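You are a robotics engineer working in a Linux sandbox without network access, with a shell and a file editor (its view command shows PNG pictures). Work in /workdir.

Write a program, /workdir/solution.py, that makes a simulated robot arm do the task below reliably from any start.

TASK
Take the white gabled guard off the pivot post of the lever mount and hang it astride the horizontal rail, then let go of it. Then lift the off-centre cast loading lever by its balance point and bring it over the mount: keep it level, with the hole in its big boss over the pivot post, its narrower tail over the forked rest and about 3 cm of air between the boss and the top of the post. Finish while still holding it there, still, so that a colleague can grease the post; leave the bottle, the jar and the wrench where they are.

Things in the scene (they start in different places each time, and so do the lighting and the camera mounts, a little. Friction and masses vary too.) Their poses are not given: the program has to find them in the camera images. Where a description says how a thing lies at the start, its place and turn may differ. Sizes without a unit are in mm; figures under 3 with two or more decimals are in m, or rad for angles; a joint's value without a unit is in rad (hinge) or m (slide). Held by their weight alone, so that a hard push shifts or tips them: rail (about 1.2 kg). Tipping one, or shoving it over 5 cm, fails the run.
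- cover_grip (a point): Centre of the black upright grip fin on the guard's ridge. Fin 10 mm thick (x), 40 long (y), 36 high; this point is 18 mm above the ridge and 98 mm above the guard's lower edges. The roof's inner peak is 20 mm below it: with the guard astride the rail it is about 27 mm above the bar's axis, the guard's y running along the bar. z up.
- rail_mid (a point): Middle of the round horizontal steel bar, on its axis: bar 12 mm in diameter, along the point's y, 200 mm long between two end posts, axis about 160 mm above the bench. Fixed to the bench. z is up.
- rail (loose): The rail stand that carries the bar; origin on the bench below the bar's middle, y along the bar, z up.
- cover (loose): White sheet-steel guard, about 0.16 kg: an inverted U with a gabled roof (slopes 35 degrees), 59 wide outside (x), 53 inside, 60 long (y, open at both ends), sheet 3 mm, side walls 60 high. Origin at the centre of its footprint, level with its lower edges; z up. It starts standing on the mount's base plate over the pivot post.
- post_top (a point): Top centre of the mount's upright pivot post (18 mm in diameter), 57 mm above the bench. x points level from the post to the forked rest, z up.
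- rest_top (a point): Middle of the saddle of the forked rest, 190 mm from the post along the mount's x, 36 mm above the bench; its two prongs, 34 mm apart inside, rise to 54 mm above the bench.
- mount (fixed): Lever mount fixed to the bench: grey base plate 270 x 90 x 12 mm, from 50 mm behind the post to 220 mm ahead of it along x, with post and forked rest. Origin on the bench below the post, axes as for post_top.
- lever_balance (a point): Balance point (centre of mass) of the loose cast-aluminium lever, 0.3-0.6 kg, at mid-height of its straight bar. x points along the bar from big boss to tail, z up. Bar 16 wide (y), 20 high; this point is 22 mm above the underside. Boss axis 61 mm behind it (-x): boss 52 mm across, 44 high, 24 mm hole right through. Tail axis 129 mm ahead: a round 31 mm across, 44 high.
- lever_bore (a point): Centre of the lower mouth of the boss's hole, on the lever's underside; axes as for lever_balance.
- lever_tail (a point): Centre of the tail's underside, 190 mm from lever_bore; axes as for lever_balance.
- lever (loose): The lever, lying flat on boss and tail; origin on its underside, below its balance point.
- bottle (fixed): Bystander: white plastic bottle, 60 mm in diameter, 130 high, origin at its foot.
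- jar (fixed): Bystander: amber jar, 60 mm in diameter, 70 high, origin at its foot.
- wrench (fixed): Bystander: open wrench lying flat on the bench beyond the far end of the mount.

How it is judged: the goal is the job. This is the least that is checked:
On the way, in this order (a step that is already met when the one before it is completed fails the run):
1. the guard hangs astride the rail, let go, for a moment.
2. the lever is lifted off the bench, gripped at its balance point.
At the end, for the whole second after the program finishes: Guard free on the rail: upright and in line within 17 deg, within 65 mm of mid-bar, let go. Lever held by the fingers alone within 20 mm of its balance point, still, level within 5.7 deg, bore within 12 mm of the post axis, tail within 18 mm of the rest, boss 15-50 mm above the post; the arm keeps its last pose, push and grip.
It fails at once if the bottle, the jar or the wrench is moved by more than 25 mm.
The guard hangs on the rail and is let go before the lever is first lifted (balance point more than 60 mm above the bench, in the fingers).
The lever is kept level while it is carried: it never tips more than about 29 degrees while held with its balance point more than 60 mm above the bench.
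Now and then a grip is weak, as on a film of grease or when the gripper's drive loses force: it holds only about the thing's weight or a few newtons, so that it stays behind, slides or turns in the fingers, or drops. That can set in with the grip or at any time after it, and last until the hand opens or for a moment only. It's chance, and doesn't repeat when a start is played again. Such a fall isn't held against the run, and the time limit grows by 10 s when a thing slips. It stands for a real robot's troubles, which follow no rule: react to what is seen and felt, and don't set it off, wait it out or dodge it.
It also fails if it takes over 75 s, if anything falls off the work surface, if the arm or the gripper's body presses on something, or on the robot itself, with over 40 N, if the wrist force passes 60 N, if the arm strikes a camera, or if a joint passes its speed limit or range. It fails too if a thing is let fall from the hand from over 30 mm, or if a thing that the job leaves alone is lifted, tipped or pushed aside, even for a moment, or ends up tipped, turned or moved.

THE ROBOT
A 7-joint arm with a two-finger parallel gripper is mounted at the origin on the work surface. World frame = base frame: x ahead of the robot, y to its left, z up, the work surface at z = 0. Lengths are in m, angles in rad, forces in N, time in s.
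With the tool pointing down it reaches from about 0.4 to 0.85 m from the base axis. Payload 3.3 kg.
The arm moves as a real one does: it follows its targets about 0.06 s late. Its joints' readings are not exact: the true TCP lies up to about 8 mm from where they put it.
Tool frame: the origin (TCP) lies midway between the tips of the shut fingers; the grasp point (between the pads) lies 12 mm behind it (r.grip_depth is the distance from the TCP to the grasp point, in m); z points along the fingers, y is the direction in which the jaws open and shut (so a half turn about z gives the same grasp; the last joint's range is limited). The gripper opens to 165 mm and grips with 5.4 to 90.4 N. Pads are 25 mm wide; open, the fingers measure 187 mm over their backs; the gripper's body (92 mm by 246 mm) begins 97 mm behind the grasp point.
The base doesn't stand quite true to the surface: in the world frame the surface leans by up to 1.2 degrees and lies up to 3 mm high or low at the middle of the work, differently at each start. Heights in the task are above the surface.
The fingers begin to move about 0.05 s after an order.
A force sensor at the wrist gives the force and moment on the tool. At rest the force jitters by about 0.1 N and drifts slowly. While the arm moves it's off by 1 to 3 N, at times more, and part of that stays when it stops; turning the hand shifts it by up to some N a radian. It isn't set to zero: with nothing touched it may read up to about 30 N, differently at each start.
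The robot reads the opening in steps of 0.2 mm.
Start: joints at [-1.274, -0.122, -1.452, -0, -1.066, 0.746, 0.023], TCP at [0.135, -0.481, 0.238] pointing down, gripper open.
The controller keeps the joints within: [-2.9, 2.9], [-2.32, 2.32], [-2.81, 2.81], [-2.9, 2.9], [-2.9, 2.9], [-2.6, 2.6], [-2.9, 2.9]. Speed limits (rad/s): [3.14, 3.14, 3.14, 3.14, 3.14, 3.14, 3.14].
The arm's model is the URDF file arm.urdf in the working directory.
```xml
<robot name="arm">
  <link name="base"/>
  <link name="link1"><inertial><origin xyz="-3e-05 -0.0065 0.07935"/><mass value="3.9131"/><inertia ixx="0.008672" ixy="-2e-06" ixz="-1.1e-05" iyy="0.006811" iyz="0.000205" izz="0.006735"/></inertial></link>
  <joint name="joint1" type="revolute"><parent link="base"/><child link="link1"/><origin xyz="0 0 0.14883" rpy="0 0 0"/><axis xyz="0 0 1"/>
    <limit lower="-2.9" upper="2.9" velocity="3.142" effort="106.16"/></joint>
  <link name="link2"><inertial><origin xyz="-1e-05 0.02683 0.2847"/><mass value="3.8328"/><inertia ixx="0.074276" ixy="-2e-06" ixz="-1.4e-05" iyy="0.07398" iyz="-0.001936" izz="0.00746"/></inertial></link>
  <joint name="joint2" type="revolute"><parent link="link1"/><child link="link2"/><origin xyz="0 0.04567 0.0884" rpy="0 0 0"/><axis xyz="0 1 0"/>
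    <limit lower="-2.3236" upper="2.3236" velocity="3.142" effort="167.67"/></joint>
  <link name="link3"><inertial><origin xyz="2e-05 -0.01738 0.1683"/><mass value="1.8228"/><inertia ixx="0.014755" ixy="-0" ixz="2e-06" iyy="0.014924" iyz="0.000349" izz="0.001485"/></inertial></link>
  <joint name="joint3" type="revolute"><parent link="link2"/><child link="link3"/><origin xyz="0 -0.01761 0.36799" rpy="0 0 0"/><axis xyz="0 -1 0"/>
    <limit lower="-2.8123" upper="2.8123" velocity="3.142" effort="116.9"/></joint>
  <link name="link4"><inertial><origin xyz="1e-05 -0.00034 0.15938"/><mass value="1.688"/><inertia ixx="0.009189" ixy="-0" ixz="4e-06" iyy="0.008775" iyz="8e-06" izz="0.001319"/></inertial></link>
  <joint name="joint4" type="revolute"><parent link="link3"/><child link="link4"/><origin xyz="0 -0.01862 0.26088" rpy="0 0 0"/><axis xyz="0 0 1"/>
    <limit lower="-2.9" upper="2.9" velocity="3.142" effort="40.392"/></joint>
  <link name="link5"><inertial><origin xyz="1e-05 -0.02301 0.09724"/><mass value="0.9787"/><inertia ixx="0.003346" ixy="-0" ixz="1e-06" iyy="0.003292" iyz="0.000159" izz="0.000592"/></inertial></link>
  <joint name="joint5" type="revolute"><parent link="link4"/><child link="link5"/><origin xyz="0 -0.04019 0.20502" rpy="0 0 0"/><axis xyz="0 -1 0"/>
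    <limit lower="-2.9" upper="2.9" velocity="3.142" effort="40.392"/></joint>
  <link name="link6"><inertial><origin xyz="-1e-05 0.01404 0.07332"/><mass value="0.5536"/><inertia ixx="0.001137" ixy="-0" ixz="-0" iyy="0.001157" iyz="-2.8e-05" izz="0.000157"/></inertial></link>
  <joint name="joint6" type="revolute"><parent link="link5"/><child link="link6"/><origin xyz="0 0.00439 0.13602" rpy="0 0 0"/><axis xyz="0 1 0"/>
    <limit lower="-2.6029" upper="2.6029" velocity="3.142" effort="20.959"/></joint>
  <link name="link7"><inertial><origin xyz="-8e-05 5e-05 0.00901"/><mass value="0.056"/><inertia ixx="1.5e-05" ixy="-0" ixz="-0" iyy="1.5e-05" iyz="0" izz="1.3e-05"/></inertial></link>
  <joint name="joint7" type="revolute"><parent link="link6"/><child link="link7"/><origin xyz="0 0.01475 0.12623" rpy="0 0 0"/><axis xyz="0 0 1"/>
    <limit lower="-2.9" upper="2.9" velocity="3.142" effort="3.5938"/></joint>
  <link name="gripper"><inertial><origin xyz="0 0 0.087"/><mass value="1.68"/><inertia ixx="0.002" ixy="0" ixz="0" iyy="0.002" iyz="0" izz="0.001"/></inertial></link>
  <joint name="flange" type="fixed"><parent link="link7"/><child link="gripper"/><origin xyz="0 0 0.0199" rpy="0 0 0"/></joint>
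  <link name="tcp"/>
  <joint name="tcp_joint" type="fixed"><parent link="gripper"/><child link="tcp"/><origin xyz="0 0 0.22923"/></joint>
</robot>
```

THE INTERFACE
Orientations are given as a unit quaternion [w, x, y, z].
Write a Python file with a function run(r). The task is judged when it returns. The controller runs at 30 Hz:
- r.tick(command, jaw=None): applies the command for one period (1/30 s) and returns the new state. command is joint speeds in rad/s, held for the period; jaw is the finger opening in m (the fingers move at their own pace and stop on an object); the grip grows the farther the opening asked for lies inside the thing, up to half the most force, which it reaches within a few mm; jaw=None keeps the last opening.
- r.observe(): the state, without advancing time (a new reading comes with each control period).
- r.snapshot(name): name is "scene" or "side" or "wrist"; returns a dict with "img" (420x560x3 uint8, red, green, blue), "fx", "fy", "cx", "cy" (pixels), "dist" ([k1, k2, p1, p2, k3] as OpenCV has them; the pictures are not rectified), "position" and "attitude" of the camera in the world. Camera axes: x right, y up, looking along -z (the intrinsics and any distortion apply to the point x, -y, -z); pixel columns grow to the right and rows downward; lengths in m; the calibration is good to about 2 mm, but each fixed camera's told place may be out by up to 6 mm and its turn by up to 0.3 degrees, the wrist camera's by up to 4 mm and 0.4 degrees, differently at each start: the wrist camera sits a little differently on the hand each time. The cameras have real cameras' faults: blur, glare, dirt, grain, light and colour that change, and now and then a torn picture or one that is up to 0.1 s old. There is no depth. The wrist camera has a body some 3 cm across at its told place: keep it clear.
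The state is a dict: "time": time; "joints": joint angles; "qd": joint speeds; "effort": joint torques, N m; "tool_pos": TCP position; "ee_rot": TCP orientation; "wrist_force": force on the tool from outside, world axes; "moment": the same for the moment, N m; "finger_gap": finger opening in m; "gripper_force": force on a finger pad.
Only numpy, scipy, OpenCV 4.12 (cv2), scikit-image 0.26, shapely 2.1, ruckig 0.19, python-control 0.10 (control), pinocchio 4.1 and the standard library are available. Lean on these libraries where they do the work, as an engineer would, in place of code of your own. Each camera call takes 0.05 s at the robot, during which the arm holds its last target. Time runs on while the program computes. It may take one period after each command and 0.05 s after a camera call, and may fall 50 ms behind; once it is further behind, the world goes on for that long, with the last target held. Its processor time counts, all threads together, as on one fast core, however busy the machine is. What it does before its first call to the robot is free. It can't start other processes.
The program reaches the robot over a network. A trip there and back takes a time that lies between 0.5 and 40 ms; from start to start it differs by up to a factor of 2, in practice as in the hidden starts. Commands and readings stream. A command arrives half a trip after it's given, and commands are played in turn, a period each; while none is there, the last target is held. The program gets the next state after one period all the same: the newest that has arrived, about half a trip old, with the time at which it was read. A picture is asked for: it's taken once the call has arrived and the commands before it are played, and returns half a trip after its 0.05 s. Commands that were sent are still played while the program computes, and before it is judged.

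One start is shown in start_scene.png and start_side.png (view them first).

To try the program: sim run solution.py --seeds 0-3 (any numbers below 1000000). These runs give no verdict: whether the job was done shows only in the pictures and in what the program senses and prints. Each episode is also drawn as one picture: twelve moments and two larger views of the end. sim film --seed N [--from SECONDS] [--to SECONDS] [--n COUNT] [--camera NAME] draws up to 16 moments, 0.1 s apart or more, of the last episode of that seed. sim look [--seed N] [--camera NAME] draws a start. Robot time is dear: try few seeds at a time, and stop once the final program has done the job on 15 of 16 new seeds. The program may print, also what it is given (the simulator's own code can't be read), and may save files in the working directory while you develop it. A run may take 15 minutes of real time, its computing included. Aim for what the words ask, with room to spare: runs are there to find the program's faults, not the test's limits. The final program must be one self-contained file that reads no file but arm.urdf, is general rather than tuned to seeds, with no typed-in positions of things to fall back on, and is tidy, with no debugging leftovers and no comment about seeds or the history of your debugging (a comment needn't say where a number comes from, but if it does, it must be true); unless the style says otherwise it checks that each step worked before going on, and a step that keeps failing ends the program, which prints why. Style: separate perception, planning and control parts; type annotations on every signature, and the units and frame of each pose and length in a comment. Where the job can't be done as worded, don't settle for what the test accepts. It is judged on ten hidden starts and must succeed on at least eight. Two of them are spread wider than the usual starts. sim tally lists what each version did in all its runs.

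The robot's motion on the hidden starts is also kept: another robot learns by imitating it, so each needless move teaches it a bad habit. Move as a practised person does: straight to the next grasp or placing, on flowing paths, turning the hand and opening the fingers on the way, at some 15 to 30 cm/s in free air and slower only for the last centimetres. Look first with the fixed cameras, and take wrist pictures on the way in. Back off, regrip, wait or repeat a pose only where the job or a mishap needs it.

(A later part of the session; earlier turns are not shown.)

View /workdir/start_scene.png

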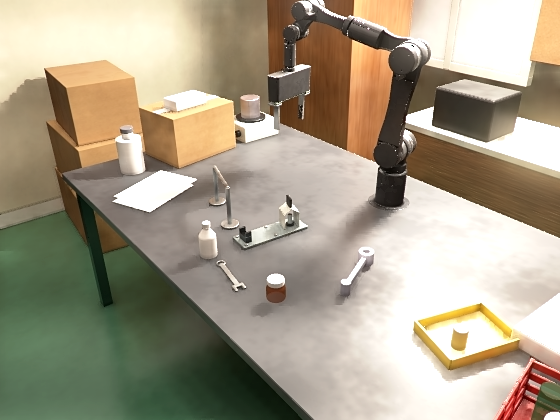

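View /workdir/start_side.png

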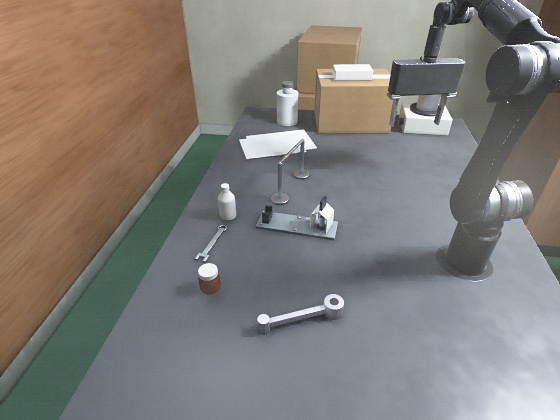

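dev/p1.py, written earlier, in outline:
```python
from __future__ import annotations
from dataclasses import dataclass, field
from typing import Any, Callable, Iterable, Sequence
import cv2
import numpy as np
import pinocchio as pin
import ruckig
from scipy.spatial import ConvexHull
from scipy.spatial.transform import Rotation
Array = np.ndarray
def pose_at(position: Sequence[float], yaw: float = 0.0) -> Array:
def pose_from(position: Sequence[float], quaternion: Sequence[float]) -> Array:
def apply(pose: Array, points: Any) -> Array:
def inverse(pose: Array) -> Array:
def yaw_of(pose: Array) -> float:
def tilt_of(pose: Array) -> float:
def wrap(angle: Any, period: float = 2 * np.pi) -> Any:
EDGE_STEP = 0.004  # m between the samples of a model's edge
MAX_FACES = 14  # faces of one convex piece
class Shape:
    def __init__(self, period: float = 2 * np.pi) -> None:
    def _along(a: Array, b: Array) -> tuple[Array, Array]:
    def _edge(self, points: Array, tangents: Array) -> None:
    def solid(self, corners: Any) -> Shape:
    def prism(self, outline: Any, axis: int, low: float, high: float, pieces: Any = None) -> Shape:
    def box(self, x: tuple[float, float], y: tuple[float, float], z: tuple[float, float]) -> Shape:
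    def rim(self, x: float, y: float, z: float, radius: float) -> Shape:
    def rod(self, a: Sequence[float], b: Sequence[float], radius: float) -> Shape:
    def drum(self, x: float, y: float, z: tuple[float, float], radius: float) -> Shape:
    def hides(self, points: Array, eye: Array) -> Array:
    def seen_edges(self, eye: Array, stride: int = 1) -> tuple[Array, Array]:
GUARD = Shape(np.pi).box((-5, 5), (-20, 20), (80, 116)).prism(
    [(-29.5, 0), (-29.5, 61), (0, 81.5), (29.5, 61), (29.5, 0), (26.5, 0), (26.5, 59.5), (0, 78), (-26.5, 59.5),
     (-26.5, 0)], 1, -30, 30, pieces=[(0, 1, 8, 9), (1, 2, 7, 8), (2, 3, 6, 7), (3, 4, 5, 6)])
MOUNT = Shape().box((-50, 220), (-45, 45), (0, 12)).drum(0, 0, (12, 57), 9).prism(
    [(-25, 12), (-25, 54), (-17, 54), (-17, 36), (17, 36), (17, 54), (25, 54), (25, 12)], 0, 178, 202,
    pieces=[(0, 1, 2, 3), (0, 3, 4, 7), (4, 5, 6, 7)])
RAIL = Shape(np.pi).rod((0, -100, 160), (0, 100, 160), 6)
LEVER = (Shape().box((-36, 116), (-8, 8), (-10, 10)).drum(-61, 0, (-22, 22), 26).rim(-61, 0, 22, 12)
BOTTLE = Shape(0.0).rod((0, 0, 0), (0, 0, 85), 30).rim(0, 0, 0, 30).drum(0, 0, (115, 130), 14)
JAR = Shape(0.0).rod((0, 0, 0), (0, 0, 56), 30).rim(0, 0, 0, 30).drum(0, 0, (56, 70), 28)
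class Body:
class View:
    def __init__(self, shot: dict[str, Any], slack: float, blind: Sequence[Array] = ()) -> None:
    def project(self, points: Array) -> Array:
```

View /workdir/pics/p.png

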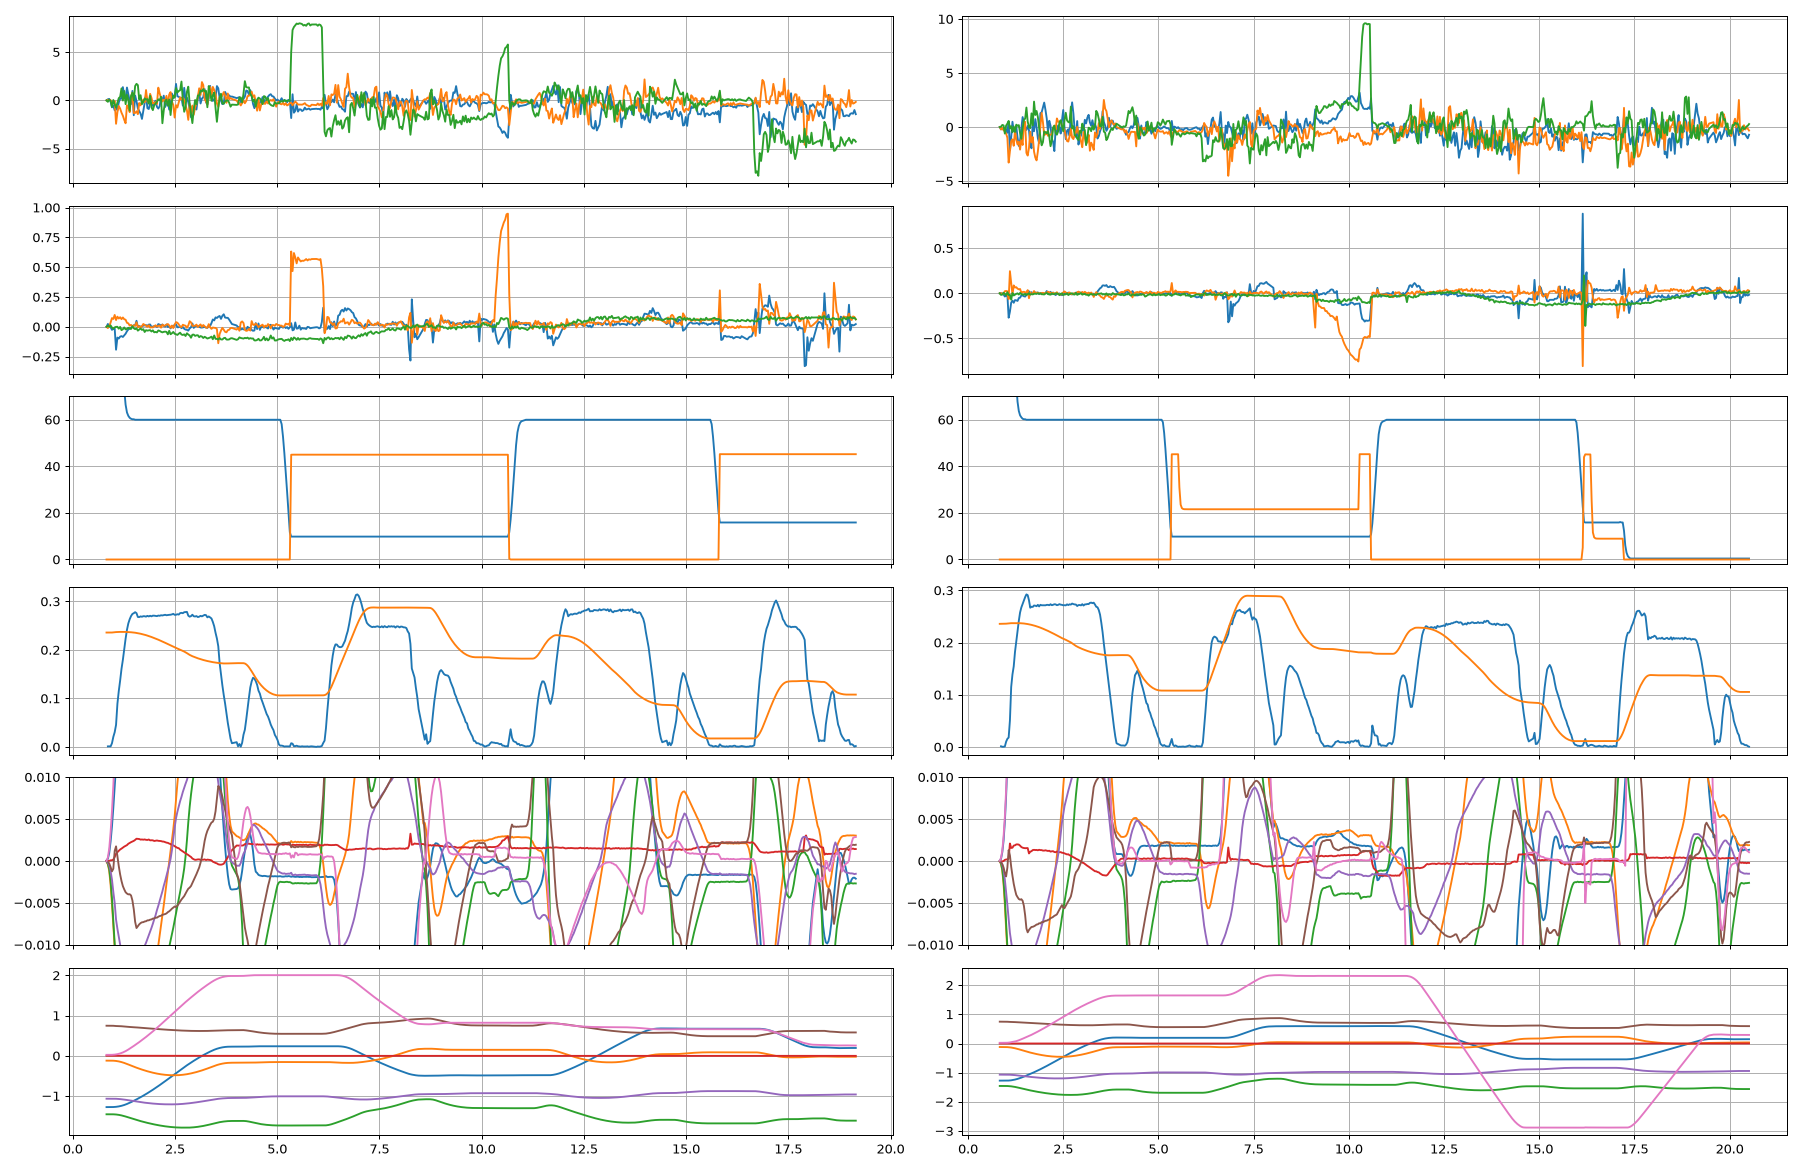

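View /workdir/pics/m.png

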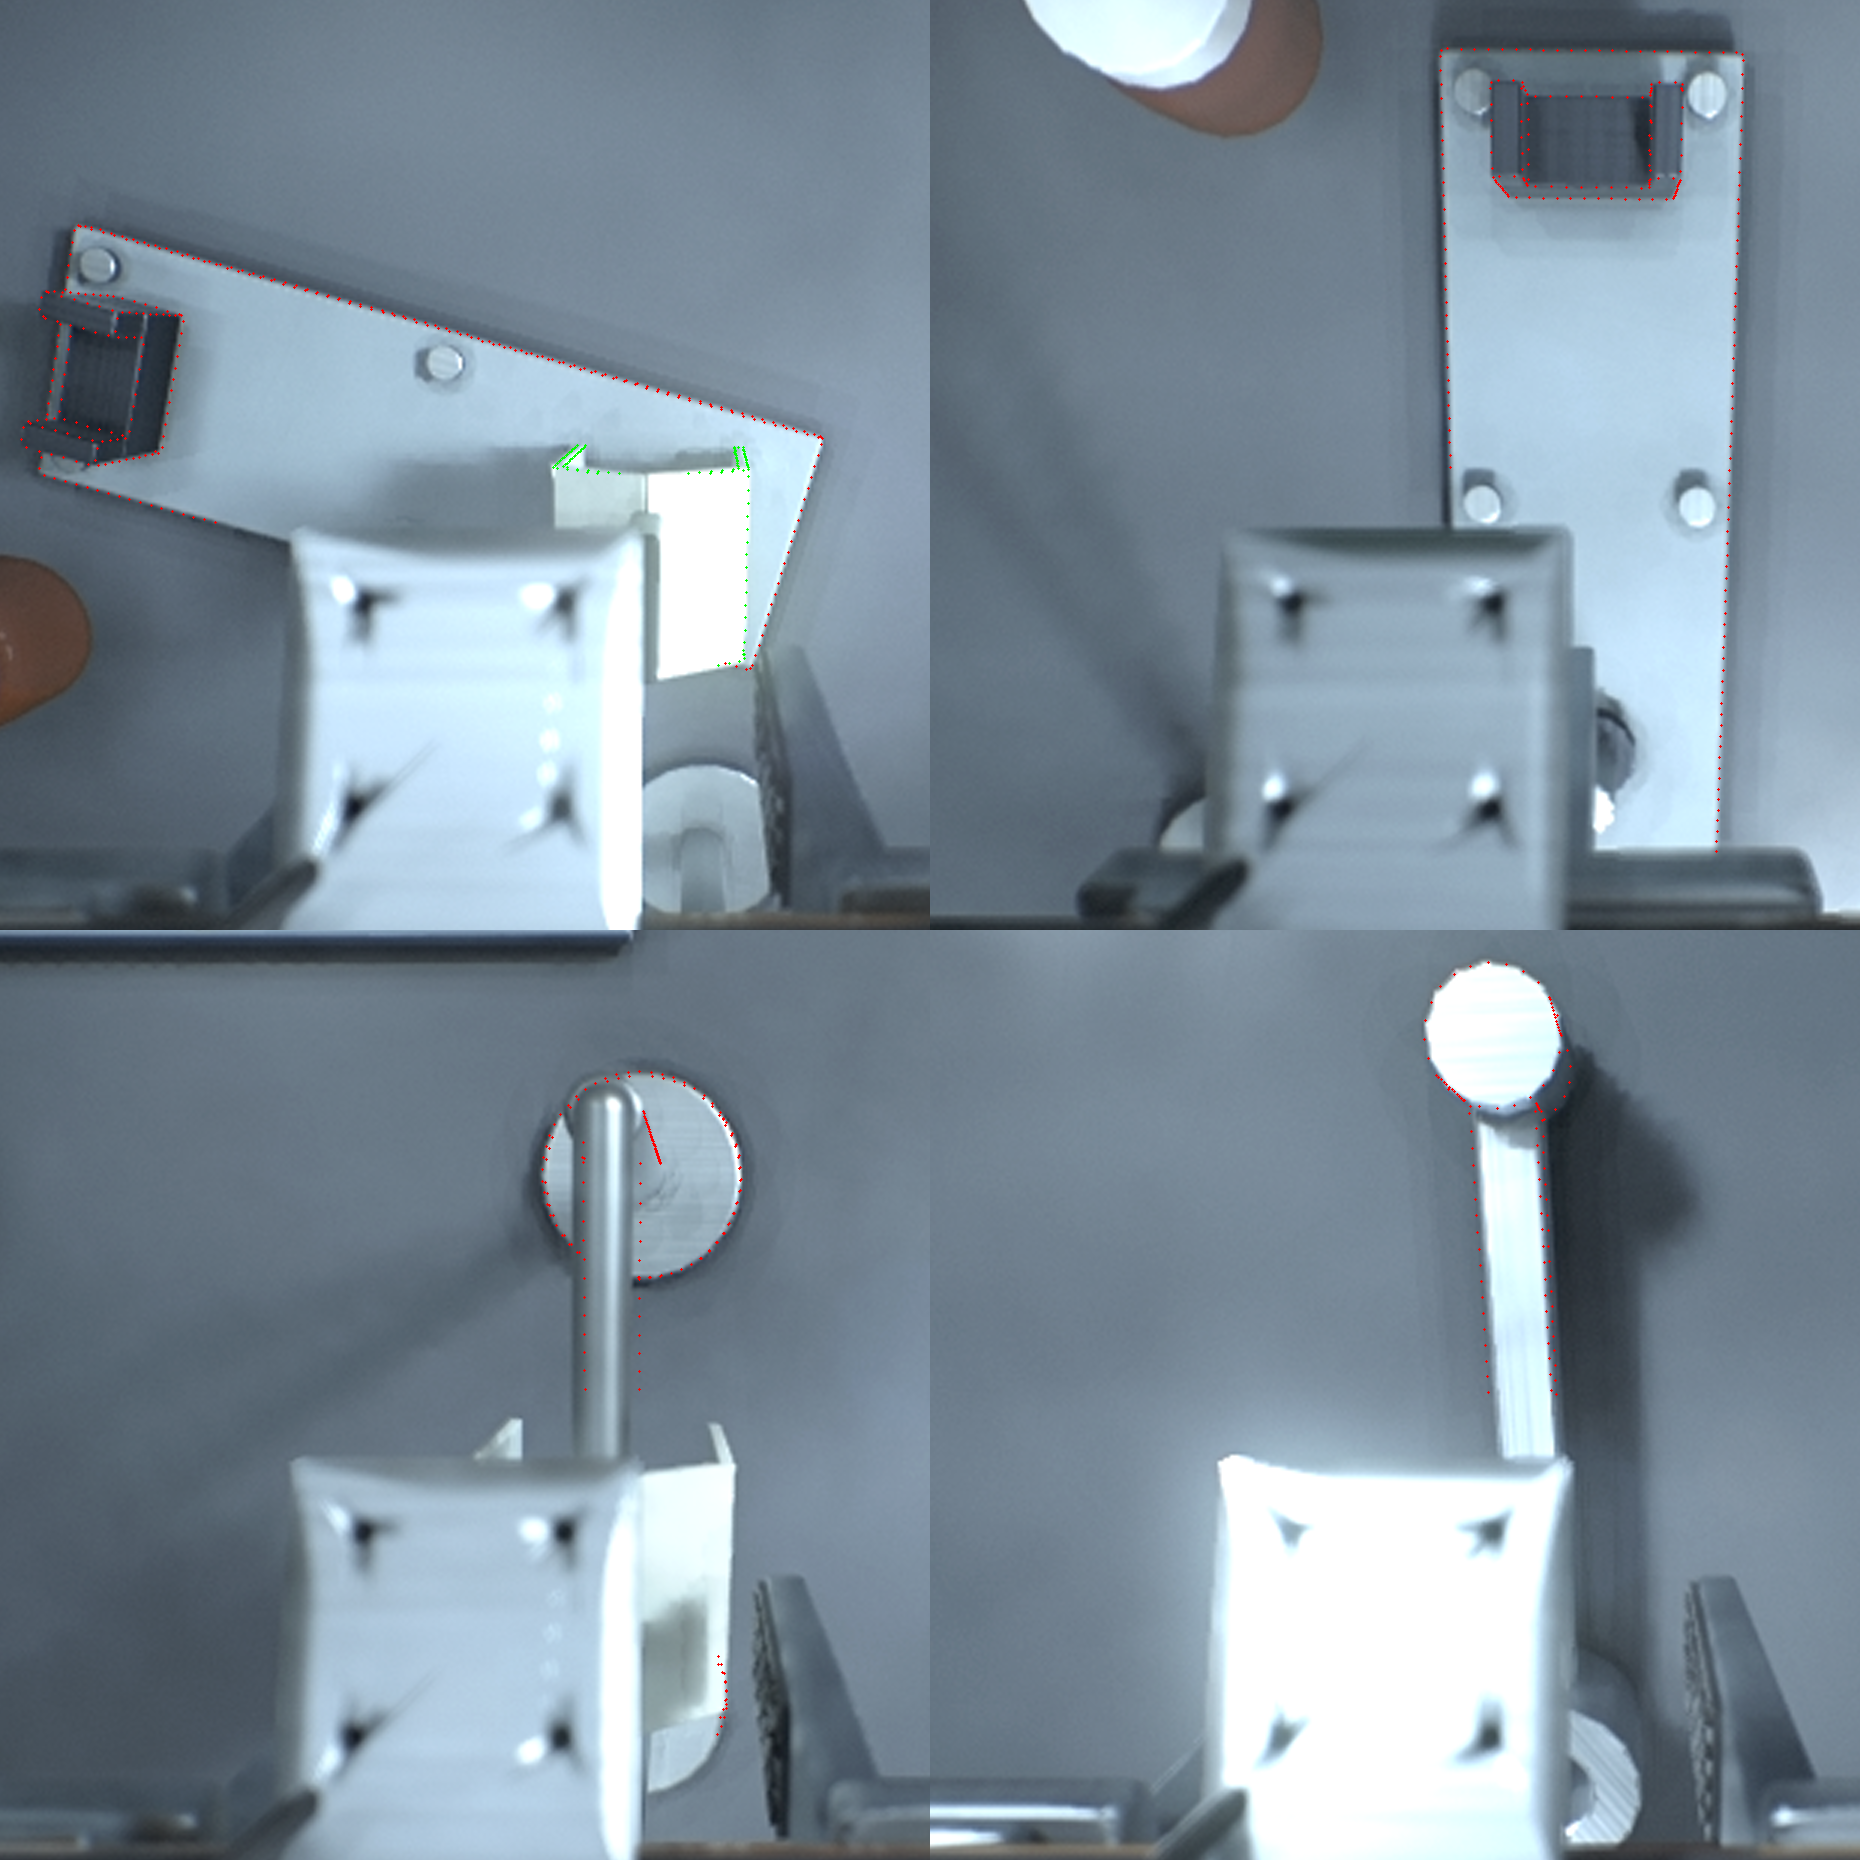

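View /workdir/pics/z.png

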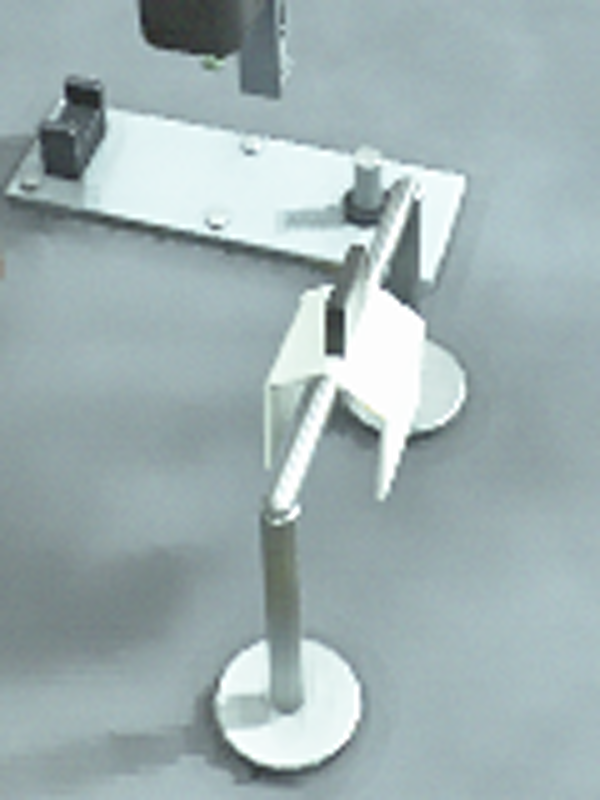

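```bash
cd /workdir; cat > dev/t3.py <<'E'
import sys,pickle,time;sys.path.insert(0,'dev')
import p1 as P,viz,numpy as np,cv2
from p1 import *
np.set_printoptions(precision=3,suppress=True,linewidth=170)
BL=[np.array([(115,178),(278,178),(278,306),(560,300),(560,420),(0,420),(0,306),(115,290)])]
D=[]
for s in range(20):
    d=pickle.load(open(f'data/s{s}.pkl','rb'));D.append(([View(d[c][0],1.5) for c in('scene','side')],pickle.load(open(f'data/b{s}.pkl','rb'))))
def rail(pr=8,ph=160,fr=35,fh=8,h=160,L=100):
    R=Shape(np.pi).rod((0,-L,h),(0,L,h),6)
    for y in(-L,L):R.rod((0,y,fh),(0,y,ph+h-160),pr).drum(0,y,(0,fh),fr)
    return R
def bot(h=85,c0=115,cr=14): return Shape(0.).rod((0,0,0),(0,0,h),30).rim(0,0,0,30).drum(0,0,(c0,130),cr)
def jar(h=56,cr=28,r=30): return Shape(0.).rod((0,0,0),(0,0,h),r).rim(0,0,0,r).drum(0,0,(h,70),cr)
def ev(sh,k,idx=range(20)): return np.mean([fit(Body(sh,D[i][1][k]),D[i][0],[.02,.02,.004,.01,.01,.1]).score for i in idx])
for f,k,ps in((rail,2,dict(pr=[7,8,9,10,11],fr=[32,33,34,35,36],fh=[4,6,8,10,12],h=[156,158,160,162,164],L=[98,100,102,104])),(bot,4,dict(h=[70,78,85,92],c0=[110,115,120],cr=[11,12,13,14,15])),(jar,5,dict(h=[52,54,56,58],cr=[26,27,28,29,30]))):
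    for n,vs in ps.items(): print(f.__name__,n,vs,np.array([ev(f(**{n:v}),k,range(20) if k!=5 else [1,2,3,4,5,6,7,8,10,11,12]) for v in vs]))
log,shots=pickle.load(open('data/r_209234360.pkl','rb'));b=D[7][1]
sp=[.01,.01,.005,.015,.015,.05]
# rectify plate top
ims=[]
for i,z in((2,.016),(8,.016),(4,.02)):
    v=View(shots[i][1],.3,BL);m=fit(Body(MOUNT,b[0]),[v],sp,[],18)
    X,Y=np.meshgrid(np.arange(-60,230,.25),np.arange(-55,55,.25));im=sample(v.img,v.project(apply(m.pose,np.stack([X/1e3,Y/1e3,X*0+z],-1))))[:,:,::-1].copy()
    for x in range(-50,230,10): cv2.line(im,((x+60)*4,0),((x+60)*4,440 if x%50==0 else 20),(0,0,255),1)
    for y in(-30,0,30): cv2.line(im,(0,(y+55)*4),(1160,(y+55)*4),(0,0,255),1)
    ims.append(im)
cv2.imwrite('pics/m.png',np.vstack(ims))
E
python3 dev/t3.py
```

View /workdir/pics/m.png

```text
rail pr [7, 8, 9, 10, 11] [0.641 0.639 0.624 0.598 0.571]
rail fr [32, 33, 34, 35, 36] [0.642 0.648 0.647 0.639 0.622]
rail fh [4, 6, 8, 10, 12] [0.662 0.647 0.639 0.64  0.639]
rail h [156, 158, 160, 162, 164] [0.636 0.637 0.639 0.638 0.637]
rail L [98, 100, 102, 104] [0.629 0.639 0.638 0.628]
bot h [70, 78, 85, 92] [0.614 0.621 0.622 0.613]
bot c0 [110, 115, 120] [0.626 0.622 0.634]
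bot cr [11, 12, 13, 14, 15] [0.617 0.623 0.626 0.622 0.61 ]
jar h [52, 54, 56, 58] [0.672 0.688 0.697 0.695]
jar cr [26, 27, 28, 29, 30] [0.719 0.719 0.697 0.654 0.598]
```

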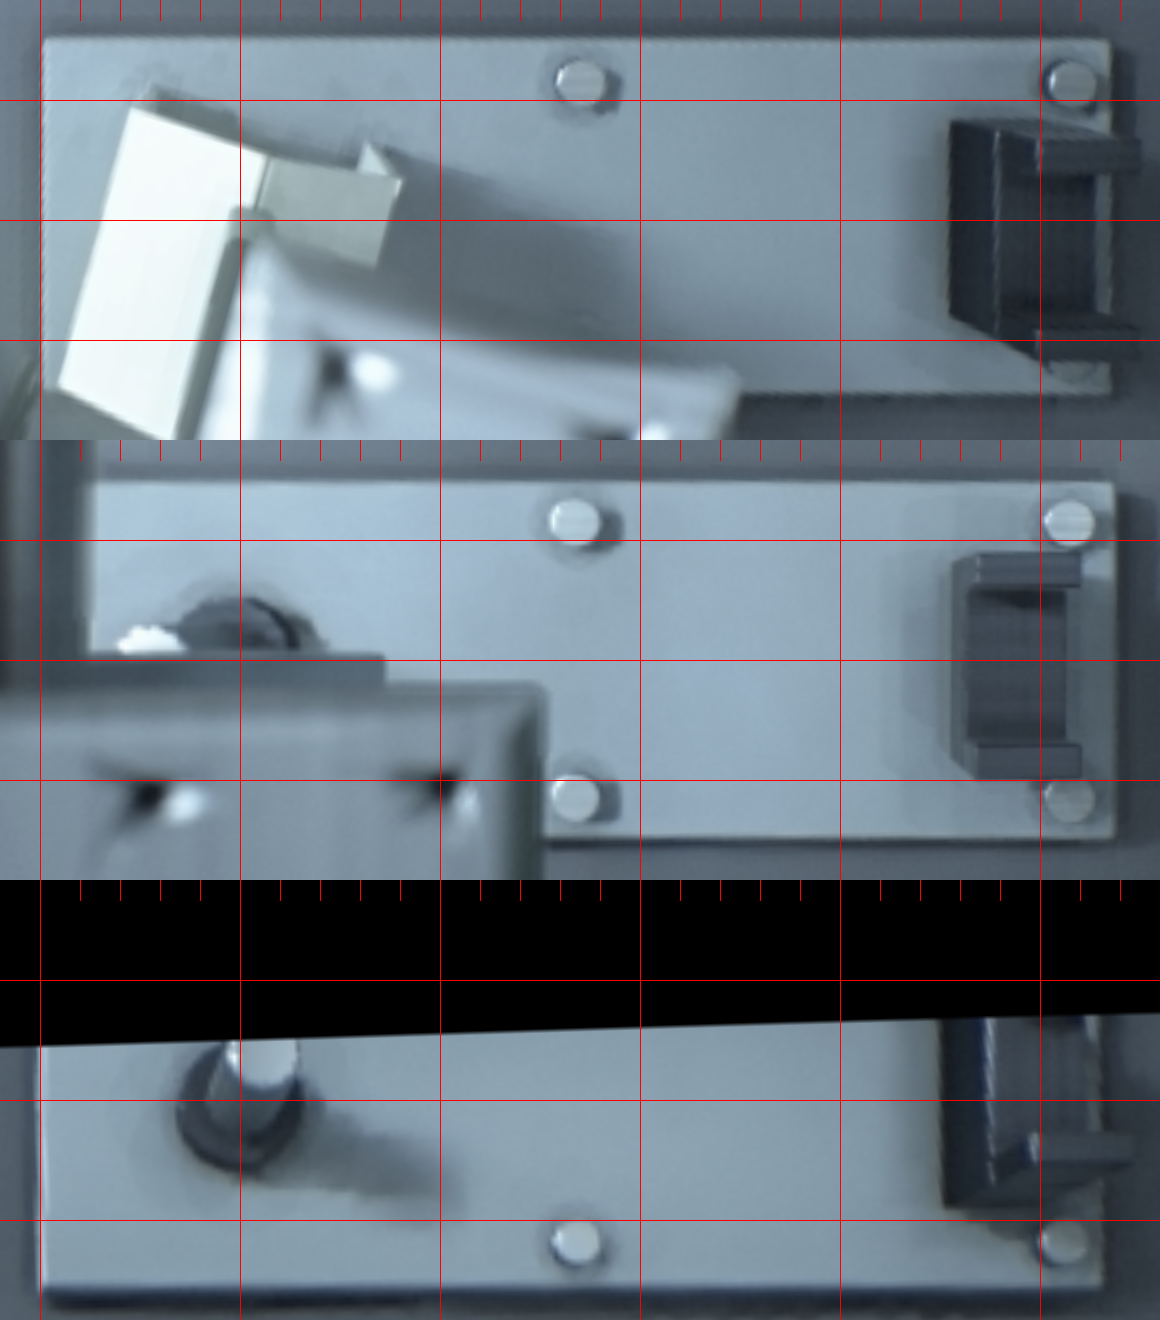

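```bash
cd /workdir; cat > dev/exp.py <<'E'

BLIND=[np.array([(115,178),(278,178),(278,306),(560,300),(560,420),(0,420),(0,306),(115,290)])]
def run(r):
    np.set_printoptions(precision=1,suppress=True)
    arm=Arm(r)
    V=[View(r.snapshot(c),1.5) for c in('scene','side')];S=BenchSearch(V);B=[]
    for sh,z in((GUARD,.012),(MOUNT,0)):
        B.append(max([fit(Body(sh,p),V,[.02,.02,.004,.01,.01,.1],B) for p in S.candidates(sh,pose_at((0,0,z)),3)],key=lambda b:b.score))
    g,m=B
    h=hand_from(pose_at(apply(m.pose,[.08,.14,.25]),yaw_of(m.pose)-np.pi/2))
    arm.move(stroke(h-arm.goal,TRAVEL)); shots=[]
    for d in(1,-1,1,-1):
        arm.move(stroke(np.array([.14*d,0,0,0,0,0]),Pace(.1,.7,.7)),10**6)
        while len(arm.ahead):
            for _ in range(6): arm.tick()
            t=arm.state['time'];s=r.snapshot('wrist');shots.append((d,s,r.observe()['time']-t))
    for d,s,dt in shots:
        f=fit(m,[View(s,.3,BLIND)],[.015,.015,.005,.015,.015,.05],[g],24);print(d,(f.pose[:3,3]-m.pose[:3,3])*1000,round(f.score,2),round(dt,3))
E
cat dev/p1.py dev/p2.py dev/exp.py > dev/try.py; sim run dev/try.py --seeds 8
```

```text
seed 8: ran (15.59 s, 0.57 s of it while the program computed)
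  peaks (forces smoothed over 0.04 s; joint_speed as a share of its limit): {'wrist_N': 3.84, 'joint_speed': 0.27}
  printed:
    1 [-0.5  1.1  2.4] 0.76 0.075
    1 [-0.5  1.2  2.8] 0.75 0.083
    1 [-0.6  1.3  2.8] 0.73 0.083
    1 [-0.5  1.2  2.3] 0.72 0.075
    1 [ 0.1  1.  -0.9] 0.7 0.075
    1 [ 0.3  1.1 -0.3] 0.73 0.083
    1 [ 0.4  1.1 -0.1] 0.76 0.075
    1 [-0.4  1.1 -0.3] 0.72 0.075
    1 [-0.2  1.1 -0.2] 0.73 0.083
    -1 [-0.2  1.  -0.5] 0.73 0.075
    -1 [ 0.1  1.1 -0.4] 0.77 0.075
    -1 [0.  1.3 0.3] 0.75 0.083
    -1 [ 0.1  1.2 -0.2] 0.73 0.083
    -1 [-0.4  1.1  2.2] 0.75 0.075
    -1 [-0.6  1.3  2.8] 0.75 0.075
    -1 [-0.5  1.2  2.5] 0.74 0.083
    -1 [-0.5  1.1  2.5] 0.74 0.075
    -1 [-0.5  1.2  2.4] 0.76 0.075
    1 [-0.5  1.2  2.7] 0.76 0.083
    1 [-0.6  1.2  2.7] 0.75 0.075
    1 [-0.4  1.1  2.4] 0.72 0.075
    1 [-0.5  1.2  2.3] 0.73 0.075
    1 [ 0.1  1.  -1.1] 0.71 0.083
    1 [ 0.2  1.2 -0.1] 0.73 0.075
    1 [ 0.3  1.1 -0.1] 0.76 0.075
    1 [-0.4  1.  -0.2] 0.72 0.083
    1 [-0.6  1.1 -0.1] 0.75 0.075
    -1 [-0.2  1.1 -0.2] 0.74 0.075
    -1 [ 0.1  1.1 -0.4] 0.75 0.083
    -1 [0.1 1.3 0.1] 0.73 0.075
    -1 [ 0.   1.1 -0.8] 0.71 0.075
    -1 [-0.3  1.1  1.3] 0.72 0.075
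    -1 [-0.6  1.4  2.7] 0.73 0.083
    -1 [-0.4  1.3  2.2] 0.71 0.075
    -1 [-0.5  1.2  2.5] 0.74 0.075
    -1 [-0.5  1.2  2.4] 0.75 0.083
seed 8 drawn, picture: /workdir/pics/film_23_8.png
1 run
```

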